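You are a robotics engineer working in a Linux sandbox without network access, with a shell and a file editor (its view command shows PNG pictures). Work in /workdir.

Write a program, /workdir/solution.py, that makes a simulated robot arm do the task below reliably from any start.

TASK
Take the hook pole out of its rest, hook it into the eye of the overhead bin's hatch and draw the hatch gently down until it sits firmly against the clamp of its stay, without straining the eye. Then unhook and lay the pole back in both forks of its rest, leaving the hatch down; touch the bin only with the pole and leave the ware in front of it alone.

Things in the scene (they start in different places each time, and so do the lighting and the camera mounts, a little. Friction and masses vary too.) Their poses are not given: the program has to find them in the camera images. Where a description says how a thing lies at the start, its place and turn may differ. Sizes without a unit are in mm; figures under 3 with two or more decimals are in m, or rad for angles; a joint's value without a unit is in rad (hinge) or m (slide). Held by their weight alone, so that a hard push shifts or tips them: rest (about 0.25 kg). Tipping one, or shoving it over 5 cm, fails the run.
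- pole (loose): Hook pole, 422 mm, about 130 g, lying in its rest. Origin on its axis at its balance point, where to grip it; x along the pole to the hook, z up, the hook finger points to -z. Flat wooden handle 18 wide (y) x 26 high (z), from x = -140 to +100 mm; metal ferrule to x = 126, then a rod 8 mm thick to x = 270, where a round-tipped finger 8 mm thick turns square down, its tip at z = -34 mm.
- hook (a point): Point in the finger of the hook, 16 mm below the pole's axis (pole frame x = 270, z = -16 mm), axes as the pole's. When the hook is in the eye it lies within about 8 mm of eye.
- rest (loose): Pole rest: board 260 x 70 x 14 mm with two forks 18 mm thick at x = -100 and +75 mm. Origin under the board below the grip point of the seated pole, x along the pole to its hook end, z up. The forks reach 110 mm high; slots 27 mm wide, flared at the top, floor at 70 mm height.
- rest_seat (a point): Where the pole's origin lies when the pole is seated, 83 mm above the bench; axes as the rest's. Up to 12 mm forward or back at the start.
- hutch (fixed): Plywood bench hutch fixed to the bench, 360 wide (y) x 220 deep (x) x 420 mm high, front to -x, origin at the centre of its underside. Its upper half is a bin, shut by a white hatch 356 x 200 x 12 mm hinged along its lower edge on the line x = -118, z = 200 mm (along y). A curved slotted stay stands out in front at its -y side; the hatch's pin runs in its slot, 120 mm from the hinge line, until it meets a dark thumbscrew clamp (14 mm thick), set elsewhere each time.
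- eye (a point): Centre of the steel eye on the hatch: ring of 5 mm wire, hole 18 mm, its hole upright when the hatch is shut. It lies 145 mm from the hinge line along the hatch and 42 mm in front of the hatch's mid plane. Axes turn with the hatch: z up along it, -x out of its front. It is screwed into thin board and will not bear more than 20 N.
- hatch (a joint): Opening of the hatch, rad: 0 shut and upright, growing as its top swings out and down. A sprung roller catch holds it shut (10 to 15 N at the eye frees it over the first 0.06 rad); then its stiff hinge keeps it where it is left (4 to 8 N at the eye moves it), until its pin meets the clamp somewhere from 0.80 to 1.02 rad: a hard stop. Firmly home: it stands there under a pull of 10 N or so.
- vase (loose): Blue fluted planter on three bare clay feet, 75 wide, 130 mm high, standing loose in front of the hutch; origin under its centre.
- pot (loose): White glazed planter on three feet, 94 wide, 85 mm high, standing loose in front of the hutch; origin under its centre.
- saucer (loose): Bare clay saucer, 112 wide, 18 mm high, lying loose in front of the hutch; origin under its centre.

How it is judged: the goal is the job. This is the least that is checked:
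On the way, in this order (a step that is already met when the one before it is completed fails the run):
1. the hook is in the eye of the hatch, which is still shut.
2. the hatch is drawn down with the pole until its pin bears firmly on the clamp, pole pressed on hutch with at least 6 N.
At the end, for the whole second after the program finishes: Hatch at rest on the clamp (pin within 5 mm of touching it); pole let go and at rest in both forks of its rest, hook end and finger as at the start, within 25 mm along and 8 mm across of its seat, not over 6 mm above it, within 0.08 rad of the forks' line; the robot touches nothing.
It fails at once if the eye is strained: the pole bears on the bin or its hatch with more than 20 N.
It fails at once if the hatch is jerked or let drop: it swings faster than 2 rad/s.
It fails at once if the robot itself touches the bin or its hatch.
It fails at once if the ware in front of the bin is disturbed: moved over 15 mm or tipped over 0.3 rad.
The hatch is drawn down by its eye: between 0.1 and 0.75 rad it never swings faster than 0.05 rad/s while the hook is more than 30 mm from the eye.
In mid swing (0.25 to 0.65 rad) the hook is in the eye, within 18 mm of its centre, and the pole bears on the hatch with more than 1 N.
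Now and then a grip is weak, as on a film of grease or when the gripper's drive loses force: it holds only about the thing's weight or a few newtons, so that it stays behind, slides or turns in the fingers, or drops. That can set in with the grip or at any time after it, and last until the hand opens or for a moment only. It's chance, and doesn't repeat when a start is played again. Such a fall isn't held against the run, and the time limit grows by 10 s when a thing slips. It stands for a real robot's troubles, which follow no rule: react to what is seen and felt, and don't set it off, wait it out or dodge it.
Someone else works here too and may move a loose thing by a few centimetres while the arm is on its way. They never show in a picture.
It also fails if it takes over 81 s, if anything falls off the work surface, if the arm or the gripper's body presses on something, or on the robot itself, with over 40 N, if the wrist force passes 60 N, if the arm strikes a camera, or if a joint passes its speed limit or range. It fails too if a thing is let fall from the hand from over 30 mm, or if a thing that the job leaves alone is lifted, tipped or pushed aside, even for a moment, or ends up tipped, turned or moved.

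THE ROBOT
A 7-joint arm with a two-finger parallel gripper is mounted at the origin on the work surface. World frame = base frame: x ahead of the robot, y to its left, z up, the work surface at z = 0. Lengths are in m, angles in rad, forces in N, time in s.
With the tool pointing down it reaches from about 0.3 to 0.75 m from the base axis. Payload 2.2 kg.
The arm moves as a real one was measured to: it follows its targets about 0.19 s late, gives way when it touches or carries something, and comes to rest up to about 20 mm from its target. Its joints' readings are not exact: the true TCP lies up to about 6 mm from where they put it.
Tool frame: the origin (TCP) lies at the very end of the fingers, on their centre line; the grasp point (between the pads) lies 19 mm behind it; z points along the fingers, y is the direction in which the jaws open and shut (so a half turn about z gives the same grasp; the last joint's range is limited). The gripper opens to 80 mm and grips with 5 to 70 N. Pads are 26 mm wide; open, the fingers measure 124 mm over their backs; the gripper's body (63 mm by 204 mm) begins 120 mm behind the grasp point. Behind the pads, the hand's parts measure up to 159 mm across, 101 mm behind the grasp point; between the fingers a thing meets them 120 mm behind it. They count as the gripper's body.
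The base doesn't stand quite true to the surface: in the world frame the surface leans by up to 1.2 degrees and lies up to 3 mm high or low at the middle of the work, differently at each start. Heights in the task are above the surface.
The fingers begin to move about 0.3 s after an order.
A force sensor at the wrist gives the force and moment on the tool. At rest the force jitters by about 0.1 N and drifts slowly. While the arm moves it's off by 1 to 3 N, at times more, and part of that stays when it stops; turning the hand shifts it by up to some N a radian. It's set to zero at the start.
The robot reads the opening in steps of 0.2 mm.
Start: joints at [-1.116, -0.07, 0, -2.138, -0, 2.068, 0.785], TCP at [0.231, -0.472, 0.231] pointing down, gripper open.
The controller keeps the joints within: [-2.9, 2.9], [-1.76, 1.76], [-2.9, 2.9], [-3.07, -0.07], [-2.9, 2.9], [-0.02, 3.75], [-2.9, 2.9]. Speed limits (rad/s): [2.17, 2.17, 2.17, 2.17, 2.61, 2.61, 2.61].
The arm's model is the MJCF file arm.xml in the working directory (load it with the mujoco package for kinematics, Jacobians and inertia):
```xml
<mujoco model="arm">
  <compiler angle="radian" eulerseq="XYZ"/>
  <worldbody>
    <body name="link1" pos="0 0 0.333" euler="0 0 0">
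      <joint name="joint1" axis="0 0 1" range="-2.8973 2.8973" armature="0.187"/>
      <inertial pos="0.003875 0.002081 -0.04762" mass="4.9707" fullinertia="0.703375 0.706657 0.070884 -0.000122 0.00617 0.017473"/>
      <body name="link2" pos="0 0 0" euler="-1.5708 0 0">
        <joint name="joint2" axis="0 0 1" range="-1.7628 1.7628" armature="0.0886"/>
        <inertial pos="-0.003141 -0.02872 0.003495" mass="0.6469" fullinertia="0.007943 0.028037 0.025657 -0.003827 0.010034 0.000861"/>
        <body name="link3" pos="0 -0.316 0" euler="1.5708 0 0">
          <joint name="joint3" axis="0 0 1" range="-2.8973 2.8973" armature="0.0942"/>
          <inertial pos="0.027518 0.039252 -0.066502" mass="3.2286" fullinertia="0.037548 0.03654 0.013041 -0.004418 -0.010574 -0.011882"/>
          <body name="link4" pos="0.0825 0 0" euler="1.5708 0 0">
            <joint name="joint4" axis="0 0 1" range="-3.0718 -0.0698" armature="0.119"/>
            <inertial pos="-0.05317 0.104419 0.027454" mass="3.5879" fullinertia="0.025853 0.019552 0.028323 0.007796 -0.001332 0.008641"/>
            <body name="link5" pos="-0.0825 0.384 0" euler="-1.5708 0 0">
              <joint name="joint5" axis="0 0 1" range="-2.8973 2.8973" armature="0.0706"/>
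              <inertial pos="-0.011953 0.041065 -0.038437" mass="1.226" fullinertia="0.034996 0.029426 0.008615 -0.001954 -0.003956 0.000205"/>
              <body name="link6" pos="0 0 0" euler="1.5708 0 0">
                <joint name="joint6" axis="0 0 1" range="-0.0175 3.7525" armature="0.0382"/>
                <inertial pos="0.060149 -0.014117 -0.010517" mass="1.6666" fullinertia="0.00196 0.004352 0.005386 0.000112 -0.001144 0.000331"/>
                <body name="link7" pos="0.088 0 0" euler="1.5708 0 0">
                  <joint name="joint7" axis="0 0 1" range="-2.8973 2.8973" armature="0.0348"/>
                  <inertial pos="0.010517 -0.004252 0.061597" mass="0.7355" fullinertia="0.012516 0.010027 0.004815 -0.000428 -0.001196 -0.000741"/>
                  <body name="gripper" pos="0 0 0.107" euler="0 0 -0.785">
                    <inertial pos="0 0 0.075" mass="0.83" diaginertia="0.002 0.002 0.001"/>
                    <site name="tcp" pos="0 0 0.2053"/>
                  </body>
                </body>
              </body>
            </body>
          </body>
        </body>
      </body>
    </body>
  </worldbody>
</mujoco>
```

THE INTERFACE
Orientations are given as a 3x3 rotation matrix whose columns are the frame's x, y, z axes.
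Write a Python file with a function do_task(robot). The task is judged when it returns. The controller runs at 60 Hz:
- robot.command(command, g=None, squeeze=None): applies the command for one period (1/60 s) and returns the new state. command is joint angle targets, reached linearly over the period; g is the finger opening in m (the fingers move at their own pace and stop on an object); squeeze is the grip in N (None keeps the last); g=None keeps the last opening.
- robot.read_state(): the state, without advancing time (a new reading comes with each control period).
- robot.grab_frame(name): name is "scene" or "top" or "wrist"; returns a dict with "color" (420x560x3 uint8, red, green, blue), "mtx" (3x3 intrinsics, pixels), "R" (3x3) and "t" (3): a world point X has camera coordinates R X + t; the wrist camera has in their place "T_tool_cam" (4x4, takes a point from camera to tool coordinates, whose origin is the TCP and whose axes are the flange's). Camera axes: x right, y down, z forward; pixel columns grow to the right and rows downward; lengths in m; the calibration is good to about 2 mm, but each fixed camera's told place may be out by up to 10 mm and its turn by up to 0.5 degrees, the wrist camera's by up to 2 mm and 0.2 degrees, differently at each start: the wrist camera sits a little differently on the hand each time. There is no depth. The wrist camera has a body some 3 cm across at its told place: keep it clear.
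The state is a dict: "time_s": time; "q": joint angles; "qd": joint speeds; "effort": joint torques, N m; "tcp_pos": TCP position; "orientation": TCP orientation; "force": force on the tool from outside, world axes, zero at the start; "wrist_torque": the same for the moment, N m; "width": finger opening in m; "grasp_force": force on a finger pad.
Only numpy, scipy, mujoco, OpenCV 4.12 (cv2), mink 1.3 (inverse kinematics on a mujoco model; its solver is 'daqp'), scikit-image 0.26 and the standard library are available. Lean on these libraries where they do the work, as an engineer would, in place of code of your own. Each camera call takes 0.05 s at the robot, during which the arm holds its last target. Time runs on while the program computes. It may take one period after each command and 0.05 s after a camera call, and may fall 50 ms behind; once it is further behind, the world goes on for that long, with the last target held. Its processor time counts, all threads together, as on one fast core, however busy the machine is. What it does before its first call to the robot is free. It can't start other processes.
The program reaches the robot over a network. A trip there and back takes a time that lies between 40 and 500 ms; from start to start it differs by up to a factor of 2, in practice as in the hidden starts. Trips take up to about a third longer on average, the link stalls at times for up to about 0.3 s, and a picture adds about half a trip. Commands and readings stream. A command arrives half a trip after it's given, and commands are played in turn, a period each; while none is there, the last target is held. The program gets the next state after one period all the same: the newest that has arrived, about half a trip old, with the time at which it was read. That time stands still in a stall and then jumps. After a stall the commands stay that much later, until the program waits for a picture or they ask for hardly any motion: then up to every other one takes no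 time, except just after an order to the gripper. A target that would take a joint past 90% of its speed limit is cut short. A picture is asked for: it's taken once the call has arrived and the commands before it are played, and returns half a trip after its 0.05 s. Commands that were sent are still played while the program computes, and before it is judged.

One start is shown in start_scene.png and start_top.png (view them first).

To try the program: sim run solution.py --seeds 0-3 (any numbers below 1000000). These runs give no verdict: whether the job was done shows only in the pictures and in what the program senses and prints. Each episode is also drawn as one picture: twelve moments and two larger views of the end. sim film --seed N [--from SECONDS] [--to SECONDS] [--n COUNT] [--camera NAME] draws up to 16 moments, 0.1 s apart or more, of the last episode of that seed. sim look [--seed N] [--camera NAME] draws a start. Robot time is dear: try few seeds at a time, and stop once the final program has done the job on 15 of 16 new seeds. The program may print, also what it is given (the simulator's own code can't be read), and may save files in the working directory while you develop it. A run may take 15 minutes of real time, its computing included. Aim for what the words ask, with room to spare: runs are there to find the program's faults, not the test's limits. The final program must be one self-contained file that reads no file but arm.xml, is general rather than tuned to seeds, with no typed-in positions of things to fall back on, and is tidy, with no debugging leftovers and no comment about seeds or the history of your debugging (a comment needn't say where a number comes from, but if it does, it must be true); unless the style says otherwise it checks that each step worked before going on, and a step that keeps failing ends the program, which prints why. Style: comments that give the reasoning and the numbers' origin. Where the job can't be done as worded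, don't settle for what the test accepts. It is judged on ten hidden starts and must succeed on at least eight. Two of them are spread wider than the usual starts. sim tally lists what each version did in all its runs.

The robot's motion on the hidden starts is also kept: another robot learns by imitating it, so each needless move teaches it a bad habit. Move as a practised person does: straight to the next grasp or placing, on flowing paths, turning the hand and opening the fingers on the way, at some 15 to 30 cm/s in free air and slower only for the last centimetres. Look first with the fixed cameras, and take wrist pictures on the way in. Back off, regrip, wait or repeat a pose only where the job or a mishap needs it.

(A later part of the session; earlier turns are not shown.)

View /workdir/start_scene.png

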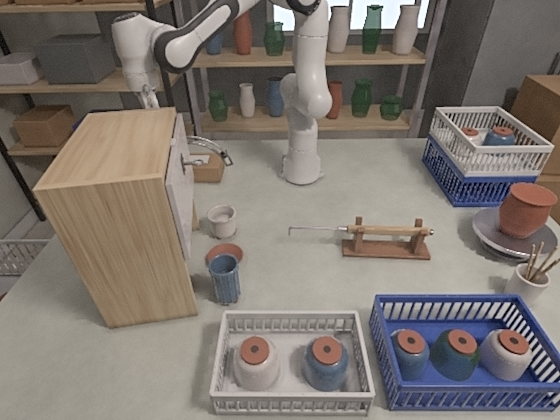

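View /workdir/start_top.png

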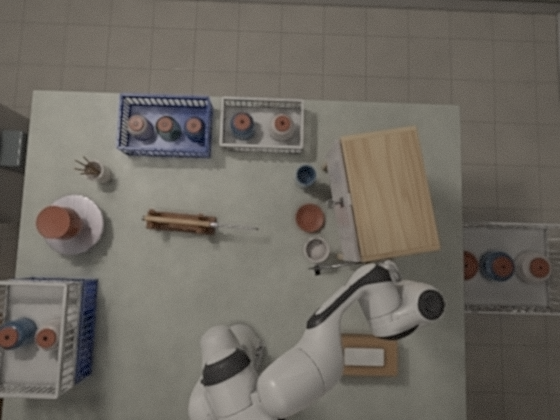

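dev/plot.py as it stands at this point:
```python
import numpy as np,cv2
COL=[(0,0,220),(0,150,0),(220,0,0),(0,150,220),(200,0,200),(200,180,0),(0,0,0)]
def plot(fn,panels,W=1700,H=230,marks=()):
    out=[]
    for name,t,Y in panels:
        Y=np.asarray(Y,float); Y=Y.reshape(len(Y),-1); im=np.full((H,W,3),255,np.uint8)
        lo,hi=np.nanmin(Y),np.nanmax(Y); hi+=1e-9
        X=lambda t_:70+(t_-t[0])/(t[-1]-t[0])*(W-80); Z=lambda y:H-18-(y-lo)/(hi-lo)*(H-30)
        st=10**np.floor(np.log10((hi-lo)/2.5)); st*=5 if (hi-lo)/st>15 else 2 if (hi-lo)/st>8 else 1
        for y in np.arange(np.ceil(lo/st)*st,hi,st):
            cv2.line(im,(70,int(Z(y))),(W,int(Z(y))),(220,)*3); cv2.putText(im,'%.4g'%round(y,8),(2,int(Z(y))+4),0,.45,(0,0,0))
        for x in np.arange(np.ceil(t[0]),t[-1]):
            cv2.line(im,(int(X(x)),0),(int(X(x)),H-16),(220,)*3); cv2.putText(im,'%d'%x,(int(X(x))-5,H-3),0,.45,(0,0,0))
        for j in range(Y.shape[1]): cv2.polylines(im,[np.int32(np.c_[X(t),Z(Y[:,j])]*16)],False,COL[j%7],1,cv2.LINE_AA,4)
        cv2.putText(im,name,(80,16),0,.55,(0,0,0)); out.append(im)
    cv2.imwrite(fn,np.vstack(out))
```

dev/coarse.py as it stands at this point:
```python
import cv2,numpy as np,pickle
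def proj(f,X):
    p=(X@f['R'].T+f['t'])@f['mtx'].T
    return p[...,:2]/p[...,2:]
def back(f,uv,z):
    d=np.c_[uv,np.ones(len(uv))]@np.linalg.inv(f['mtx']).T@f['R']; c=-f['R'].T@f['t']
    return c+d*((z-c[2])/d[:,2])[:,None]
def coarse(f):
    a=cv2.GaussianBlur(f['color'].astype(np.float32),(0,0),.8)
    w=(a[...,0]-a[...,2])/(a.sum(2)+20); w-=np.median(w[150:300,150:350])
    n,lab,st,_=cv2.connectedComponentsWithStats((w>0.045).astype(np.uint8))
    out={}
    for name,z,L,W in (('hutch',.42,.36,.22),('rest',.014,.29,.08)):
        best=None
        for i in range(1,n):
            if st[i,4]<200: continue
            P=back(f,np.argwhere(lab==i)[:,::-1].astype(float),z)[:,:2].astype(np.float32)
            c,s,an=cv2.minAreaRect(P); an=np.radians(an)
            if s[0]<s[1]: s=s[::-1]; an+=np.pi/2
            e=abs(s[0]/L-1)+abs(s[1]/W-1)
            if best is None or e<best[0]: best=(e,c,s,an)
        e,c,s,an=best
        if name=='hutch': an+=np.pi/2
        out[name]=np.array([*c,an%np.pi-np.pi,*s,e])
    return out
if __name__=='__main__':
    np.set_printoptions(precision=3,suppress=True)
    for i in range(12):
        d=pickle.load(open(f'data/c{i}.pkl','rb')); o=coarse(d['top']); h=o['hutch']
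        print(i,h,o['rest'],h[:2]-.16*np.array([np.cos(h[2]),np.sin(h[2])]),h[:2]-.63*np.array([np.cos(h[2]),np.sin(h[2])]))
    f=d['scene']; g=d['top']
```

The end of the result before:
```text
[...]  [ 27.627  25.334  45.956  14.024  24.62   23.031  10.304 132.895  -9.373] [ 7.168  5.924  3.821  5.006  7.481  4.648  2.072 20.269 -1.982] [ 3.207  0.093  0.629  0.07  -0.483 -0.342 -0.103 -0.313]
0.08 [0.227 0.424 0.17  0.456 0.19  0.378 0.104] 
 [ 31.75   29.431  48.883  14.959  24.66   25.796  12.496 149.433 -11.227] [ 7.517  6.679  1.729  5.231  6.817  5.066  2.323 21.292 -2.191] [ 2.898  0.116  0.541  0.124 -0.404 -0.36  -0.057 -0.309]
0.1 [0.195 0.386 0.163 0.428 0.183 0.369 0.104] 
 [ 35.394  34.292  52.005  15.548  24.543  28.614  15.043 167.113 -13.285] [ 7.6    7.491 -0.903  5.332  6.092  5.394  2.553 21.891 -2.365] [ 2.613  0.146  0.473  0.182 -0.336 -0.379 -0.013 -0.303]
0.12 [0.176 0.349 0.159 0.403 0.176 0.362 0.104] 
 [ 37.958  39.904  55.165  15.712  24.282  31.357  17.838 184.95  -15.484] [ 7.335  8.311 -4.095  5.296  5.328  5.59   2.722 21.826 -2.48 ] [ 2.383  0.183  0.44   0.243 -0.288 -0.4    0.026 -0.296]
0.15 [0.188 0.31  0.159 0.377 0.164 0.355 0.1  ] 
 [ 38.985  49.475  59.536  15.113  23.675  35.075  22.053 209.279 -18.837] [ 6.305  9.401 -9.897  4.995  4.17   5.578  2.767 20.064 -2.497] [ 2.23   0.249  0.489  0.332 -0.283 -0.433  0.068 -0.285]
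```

```bash
cd /workdir; cat >> dev/ident.py <<'E'
print('static')
I=[np.searchsorted(t,x) for x in (5.7,8.2,10.4,13.85,17.85,20.25,21.95,23.75,25.5,27.2,28.65)]
for i in I: print(round(t[i],1),(qc-q)[i]*100,tau[i-4:i+1].mean(0))
rows=[];y=[]
for n,i in enumerate(I):
    J=Js[i];e=(qc-q)[i]
    rows.append(np.c_[np.diag(e),J[:3].T@J[:3]@e,J[3:].T@J[3:]@e,J[2],np.eye(7)]); y.append(tau[i-4:i+1].mean(0))
A=np.vstack(rows);y=np.hstack(y);x=np.linalg.lstsq(A,y,rcond=None)[0];print(x,np.std((y-A@x).reshape(-1,7),0))
E
python dev/ident.py | sed -n '/static/,$p'
```

```text
static
5.7 [ 1.075  0.851 -0.991  2.469 -0.003 -1.313 -1.405] [ 0.445 -0.964 -0.442  2.008 -0.127  0.083 -0.318]
8.2 [ 1.074 -1.007 -0.991 -0.504 -0.005  1.383 -1.399] [ 0.45  -1.805 -0.463  0.882 -0.167  0.741 -0.323]
10.4 [ 1.072 -0.784 -0.989 -0.258 -0.01   1.285 -1.381] [ 0.412 -1.619 -0.463  0.966 -0.211  0.786 -0.348]
13.9 [ 1.068 -1.015 -0.991  1.24  -0.004 -2.913 -1.315] [ 0.405 -2.387 -0.418  1.674 -0.166 -0.556 -0.294]
17.9 [-0.552  0.998  0.439  3.909 -1.638 -3.444 -1.594] [-0.998 -1.776 -0.542  2.936 -1.005 -0.519 -0.324]
20.2 [-0.366  1.029  0.439  3.968 -1.607 -3.47  -1.503] [-0.668 -1.798 -0.272  2.901 -0.957 -0.542 -0.334]
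22.0 [-0.551 -2.659  0.439 -0.864 -1.637 -1.869 -1.501] [-1.006 -3.92  -0.534  1.395 -0.99  -0.503 -0.337]
23.8 [ 0.156 -2.664  0.439 -0.857 -1.642 -1.985  0.481] [ 0.166 -3.897  0.298  1.41  -0.789 -0.531  0.053]
25.5 [-0.673 -2.406  0.439 -0.485 -1.634 -1.798 -1.517] [-1.24  -3.746 -0.704  1.508 -1.009 -0.358 -0.272]
27.2 [-0.608 -1.042  0.439  1.865 -1.562 -2.98  -1.659] [-1.109 -3.745 -0.616  2.937 -0.985 -0.537 -0.356]
28.7 [-0.676 -1.229  0.439 -0.035 -1.637 -0.04  -1.27 ] [-1.142 -2.436 -0.622  1.528 -1.013  0.276 -0.256]
[ 39.65   59.251  53.367  15.956  11.311  35.148  31.642 225.919 -20.376   8.437   0.305   4.194   0.333  -3.131  -0.396  -0.364  -0.146] [0.066 0.164 0.054 0.162 0.044 0.144 0.043]
```

```bash
cd /workdir; cat >> dev/ident.py <<'E'
print('flange')
def Jat(i,back):
    J=Js[i].copy(); r=-back*R[i][:,2]; J[:3]+=np.cross(J[3:].T,r).T; return J
for back in (0,.1,.2053,.25):
  rows=[];y=[]
  for n,i in enumerate(I):
    J=Jat(i,back);e=(qc-q)[i]
    rows.append(np.c_[np.diag(e),J[:3].T@J[:3]@e,J[3:].T@J[3:]@e,Js[i][2],np.eye(7)]); y.append(tau[i-4:i+1].mean(0))
  A=np.vstack(rows);y=np.hstack(y);x=np.linalg.lstsq(A,y,rcond=None)[0];print(back,x,np.std((y-A@x).reshape(-1,7),0))
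JF=[Jat(i,.2053) for i in range(len(t))]
for lag in (.06,.08,.1,.12,.15):
    e=np.array([np.interp(t-lag,tc,qc[:,j]) for j in range(7)]).T-q
    rows=[]
    for i in np.where(ok)[0]:
        J=JF[i]; 
        rows.append(np.c_[np.diag(e[i]),J[:3].T@J[:3]@e[i],J[3:].T@J[3:]@e[i],-np.diag(qd[i]),-J[:3].T@J[:3]@qd[i],-J[3:].T@J[3:]@qd[i],J[2],np.eye(7)])
    A=np.vstack(rows); y=tau[ok].ravel(); x=np.linalg.lstsq(A,y,rcond=None)[0]
    print(lag,np.std((y-A@x).reshape(-1,7),0),'\n',x[:9],x[9:18],x[18:])
E
python dev/ident.py | sed -n '/flange/,$p'
```

```text
flange
0 [ 39.65   59.251  53.367  15.956  11.311  35.148  31.642 225.919 -20.376   8.437   0.305   4.194   0.333  -3.131  -0.396  -0.364  -0.146] [0.066 0.164 0.054 0.162 0.044 0.144 0.043]
0.1 [ 35.188  46.779  57.318  18.814  16.827  30.738  20.891 310.264  -3.149   6.167   0.047   3.235   0.085  -2.454  -0.217  -0.333  -0.057] [0.051 0.106 0.034 0.122 0.028 0.116 0.028]
0.2053 [ 38.528  26.928  51.263  25.796  29.492  24.712   8.579 408.62   16.581   1.836  -0.371   1.096  -0.32   -0.929   0.002  -0.197   0.045] [0.025 0.071 0.024 0.075 0.01  0.027 0.016]
0.25 [ 45.613  18.996  42.097  29.906  37.468  22.989   5.719 428.135  21.164  -0.342  -0.555  -0.13   -0.5    -0.046   0.062  -0.088   0.069] [0.022 0.08  0.026 0.072 0.027 0.068 0.017]
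0.06 [0.357 0.416 0.198 0.354 0.088 0.274 0.111] 
 [ 21.901  13.513  34.149  16.864  44.69   24.388  14.719 188.343  -4.081] [ 5.68   4.003 26.628  5.033  8.897  4.071  2.775 30.329 -0.391] [ 2.557 -0.033  0.426 -0.176 -0.371 -0.22  -0.023 -0.176]
0.08 [0.322 0.379 0.189 0.313 0.084 0.238 0.105] 
 [ 26.381  15.649  36.388  18.37   44.002  26.298  17.322 215.038  -3.195] [ 6.236  4.57  25.404  5.329  7.836  4.207  3.045 32.226 -0.083] [ 2.174 -0.062  0.335 -0.173 -0.301 -0.215  0.008 -0.126]
0.1 [0.283 0.338 0.18  0.269 0.082 0.199 0.099] 
 [ 30.717  18.017  39.215  19.726  42.65   27.786  20.212 246.498  -1.603] [ 6.589  5.159 23.897  5.537  6.641  4.177  3.269 33.938  0.342] [ 1.788 -0.1    0.266 -0.176 -0.248 -0.204  0.026 -0.063]
0.12 [0.241 0.294 0.172 0.225 0.083 0.16  0.094] 
 [ 34.184  20.595  42.736  20.857  40.566  28.66   23.135 282.671   0.808] [ 6.616  5.751 21.943  5.638  5.335  3.958  3.384 35.175  0.862] [ 1.414 -0.145  0.227 -0.185 -0.216 -0.188  0.03   0.012]
0.15 [0.187 0.233 0.162 0.171 0.093 0.111 0.091] 
 [ 36.277  24.936  49.423  21.939  36.221  28.677  26.679 343.943   5.825] [ 5.924  6.623 17.435  5.558  3.293  3.313  3.217 35.322  1.686] [ 0.909 -0.217  0.234 -0.21  -0.216 -0.151  0.006  0.133]
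```

```bash
cd /workdir; cat > dev/ident2.py <<'E'
import sys;sys.path.insert(0,'dev')
from plot import *;import pickle,mujoco
from scipy.ndimage import gaussian_filter1d as gf
np.set_printoptions(precision=3,suppress=True,linewidth=160)
log,pics,o=pickle.load(open('data/exp1.pkl','rb'))
g=lambda k:np.array([l[2][k] for l in log]); t=g('time_s'); qc=np.array([l[0] for l in log]); q=g('q'); qd=g('qd'); ef=g('effort'); R=g('orientation')
M=mujoco.MjModel.from_xml_path('arm.xml'); D=mujoco.MjData(M)
tu,iu=np.unique(t,return_index=True); T=np.arange(t[0],t[-1],1/60)
qa=np.gradient(gf(np.array([np.interp(T,tu,qd[iu,j]) for j in range(7)]).T,2,axis=0),1/60,axis=0); qa=np.array([np.interp(t,T,qa[:,j]) for j in range(7)]).T
qe=[];fr=[];off=[]
for i,a in enumerate(q):
    D.qpos[:]=a;D.qvel[:]=0; mujoco.mj_forward(M,D); G=D.qfrc_bias.copy(); D.qvel[:]=qd[i]; mujoco.mj_forward(M,D); C=D.qfrc_bias-G
    J=np.zeros((6,7)); mujoco.mj_jac(M,D,J[:3],J[3:],D.body('gripper').xpos,M.body('gripper').id)
    K=np.diag([40,30,50,25,35,25,10.])+J.T@np.diag([400]*3+[15]*3)@J; B=np.diag([4,6,5,5,3,2,1.])+J.T@np.diag([37]*3+[2]*3)@J
    H=np.zeros(7); mujoco.mj_mulM(M,D,H,qa[i])
    qe.append(a+np.linalg.solve(K,ef[i]-G-C+B@qd[i])); fr.append(ef[i]-G-C-H); off.append(ef[i]-G-K@(qc[i]-a))
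qe=np.array(qe);fr=np.array(fr);off=np.array(off)
for x in (.3,5.7,8.2,10.4,13.85,17.85,20.25,21.95,23.75,25.5,27.2,28.65):
    i=np.searchsorted(t,x); print(x,off[i:i+3].mean(0))
k=np.arange(len(t)); v=np.gradient(qc,1/60,axis=0)
lag=np.where(np.linalg.norm(v,axis=1)>.2,((qc-qe)*v).sum(1)/((v*v).sum(1)+1e-9),0)
plot('m.png',[('lag',t,lag)]+[('j%d fr, qd'%(j+1),t,np.c_[fr[:,j],np.clip(qd[:,j]*3,-2,2)]) for j in range(7)],H=200)
E
python dev/ident2.py
```

View /workdir/m.png

```text
0.3 [-0.138 -0.154 -0.128  1.092  0.028 -0.031 -0.013]
5.7 [-0.292 -0.055 -0.282 -0.036 -0.023 -0.017  0.061]
8.2 [-0.324 -0.086 -0.334 -0.112 -0.021 -0.057  0.053]
10.4 [-0.376 -0.027 -0.28  -0.137  0.01  -0.048  0.035]
13.85 [-0.351 -0.024 -0.294 -0.089 -0.017 -0.047  0.052]
17.85 [-0.376 -0.018 -0.353 -0.026 -0.002 -0.001  0.057]
20.25 [-0.412  0.023 -0.302  0.003 -0.028 -0.017 -0.005]
21.95 [-0.294  0.042 -0.361  0.008 -0.017 -0.036  0.048]
23.75 [-0.314  0.01  -0.266 -0.036  0.008 -0.044  0.059]
25.5 [-0.371  0.11  -0.292 -0.168 -0.001 -0.002  0.085]
27.2 [-0.344 -0.17  -0.321  0.2   -0.014 -0.096  0.018]
28.65 [-0.351  0.047 -0.324  0.048  0.017  0.054  0.043]
```

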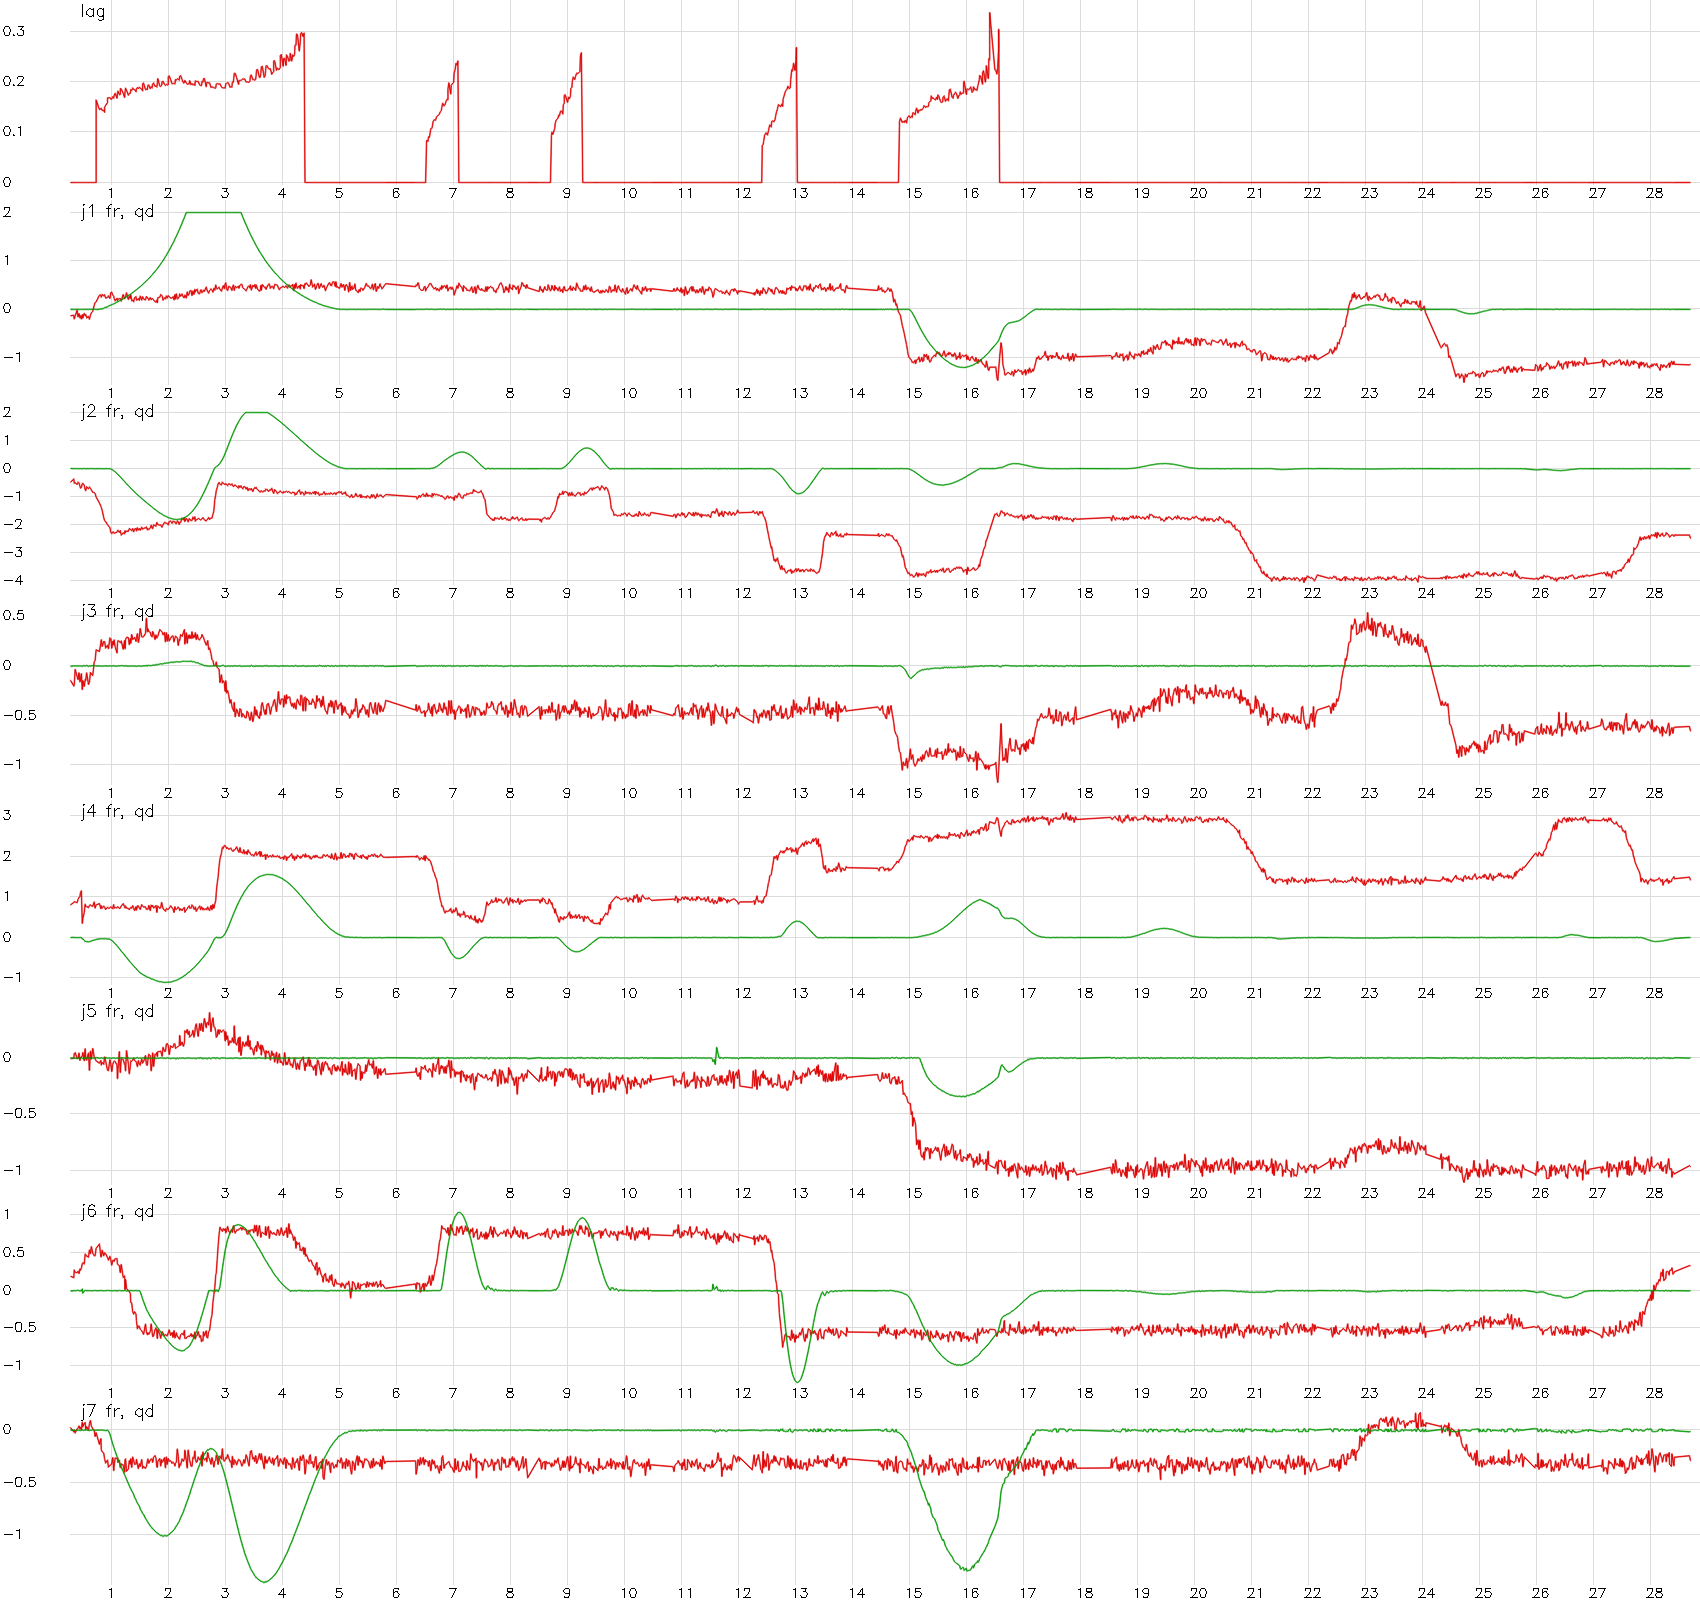

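```bash
cd /workdir; cat > dev/ortho.py <<'E'
import sys;sys.path.insert(0,'dev')
from coarse import *
log,pics,o=pickle.load(open('data/exp1.pkl','rb'))
def cam(p):
    T=np.eye(4);T[:3,:3]=p['s']['orientation'];T[:3,3]=p['s']['tcp_pos'];T=np.linalg.inv(T@p['T_tool_cam']);p['R']=T[:3,:3];p['t']=T[:3,3]
r=o['rest'];u=np.array([np.cos(r[2]),np.sin(r[2]),0]);v=np.array([-u[1],u[0],0]);c=np.r_[r[:2]-[.008,.012],0]
out=[]
for p,z in ((pics[2],.014),(pics[2],.096),(pics[2],.110),(pics[5],.110)):
    cam(p); a,b=np.meshgrid(np.arange(-.17,.17,.0002),np.arange(-.05,.05,.0002))
    uv=proj(p,c+a[...,None]*u+b[...,None]*v+[0,0,z]).astype(np.float32)
    im=cv2.remap(p['color'],uv[...,0],uv[...,1],cv2.INTER_CUBIC)
    for k in range(0,1700,50): cv2.line(im,(k,0),(k,10),(255,255,0)); cv2.putText(im,str(k//5-170),(k,22),0,.4,(255,255,0))
    for k in range(0,500,50): cv2.line(im,(0,k),(10,k),(255,255,0)); cv2.putText(im,str(k//5-50),(12,k),0,.4,(255,255,0))
    out.append(im)
cv2.imwrite('m.png',np.vstack(out)[...,::-1])
z=lambda a:cv2.resize(a,None,fx=6,fy=6,interpolation=cv2.INTER_CUBIC)
cv2.imwrite('m2.png',np.vstack([z(pics[-2]['color'][130:230,110:380]),z(pics[-1]['color'][130:230,200:470]),z(pics[-6]['color'][200:310,240:510])])[...,::-1])
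E
python dev/ortho.py
```

View /workdir/m.png

View /workdir/m2.png

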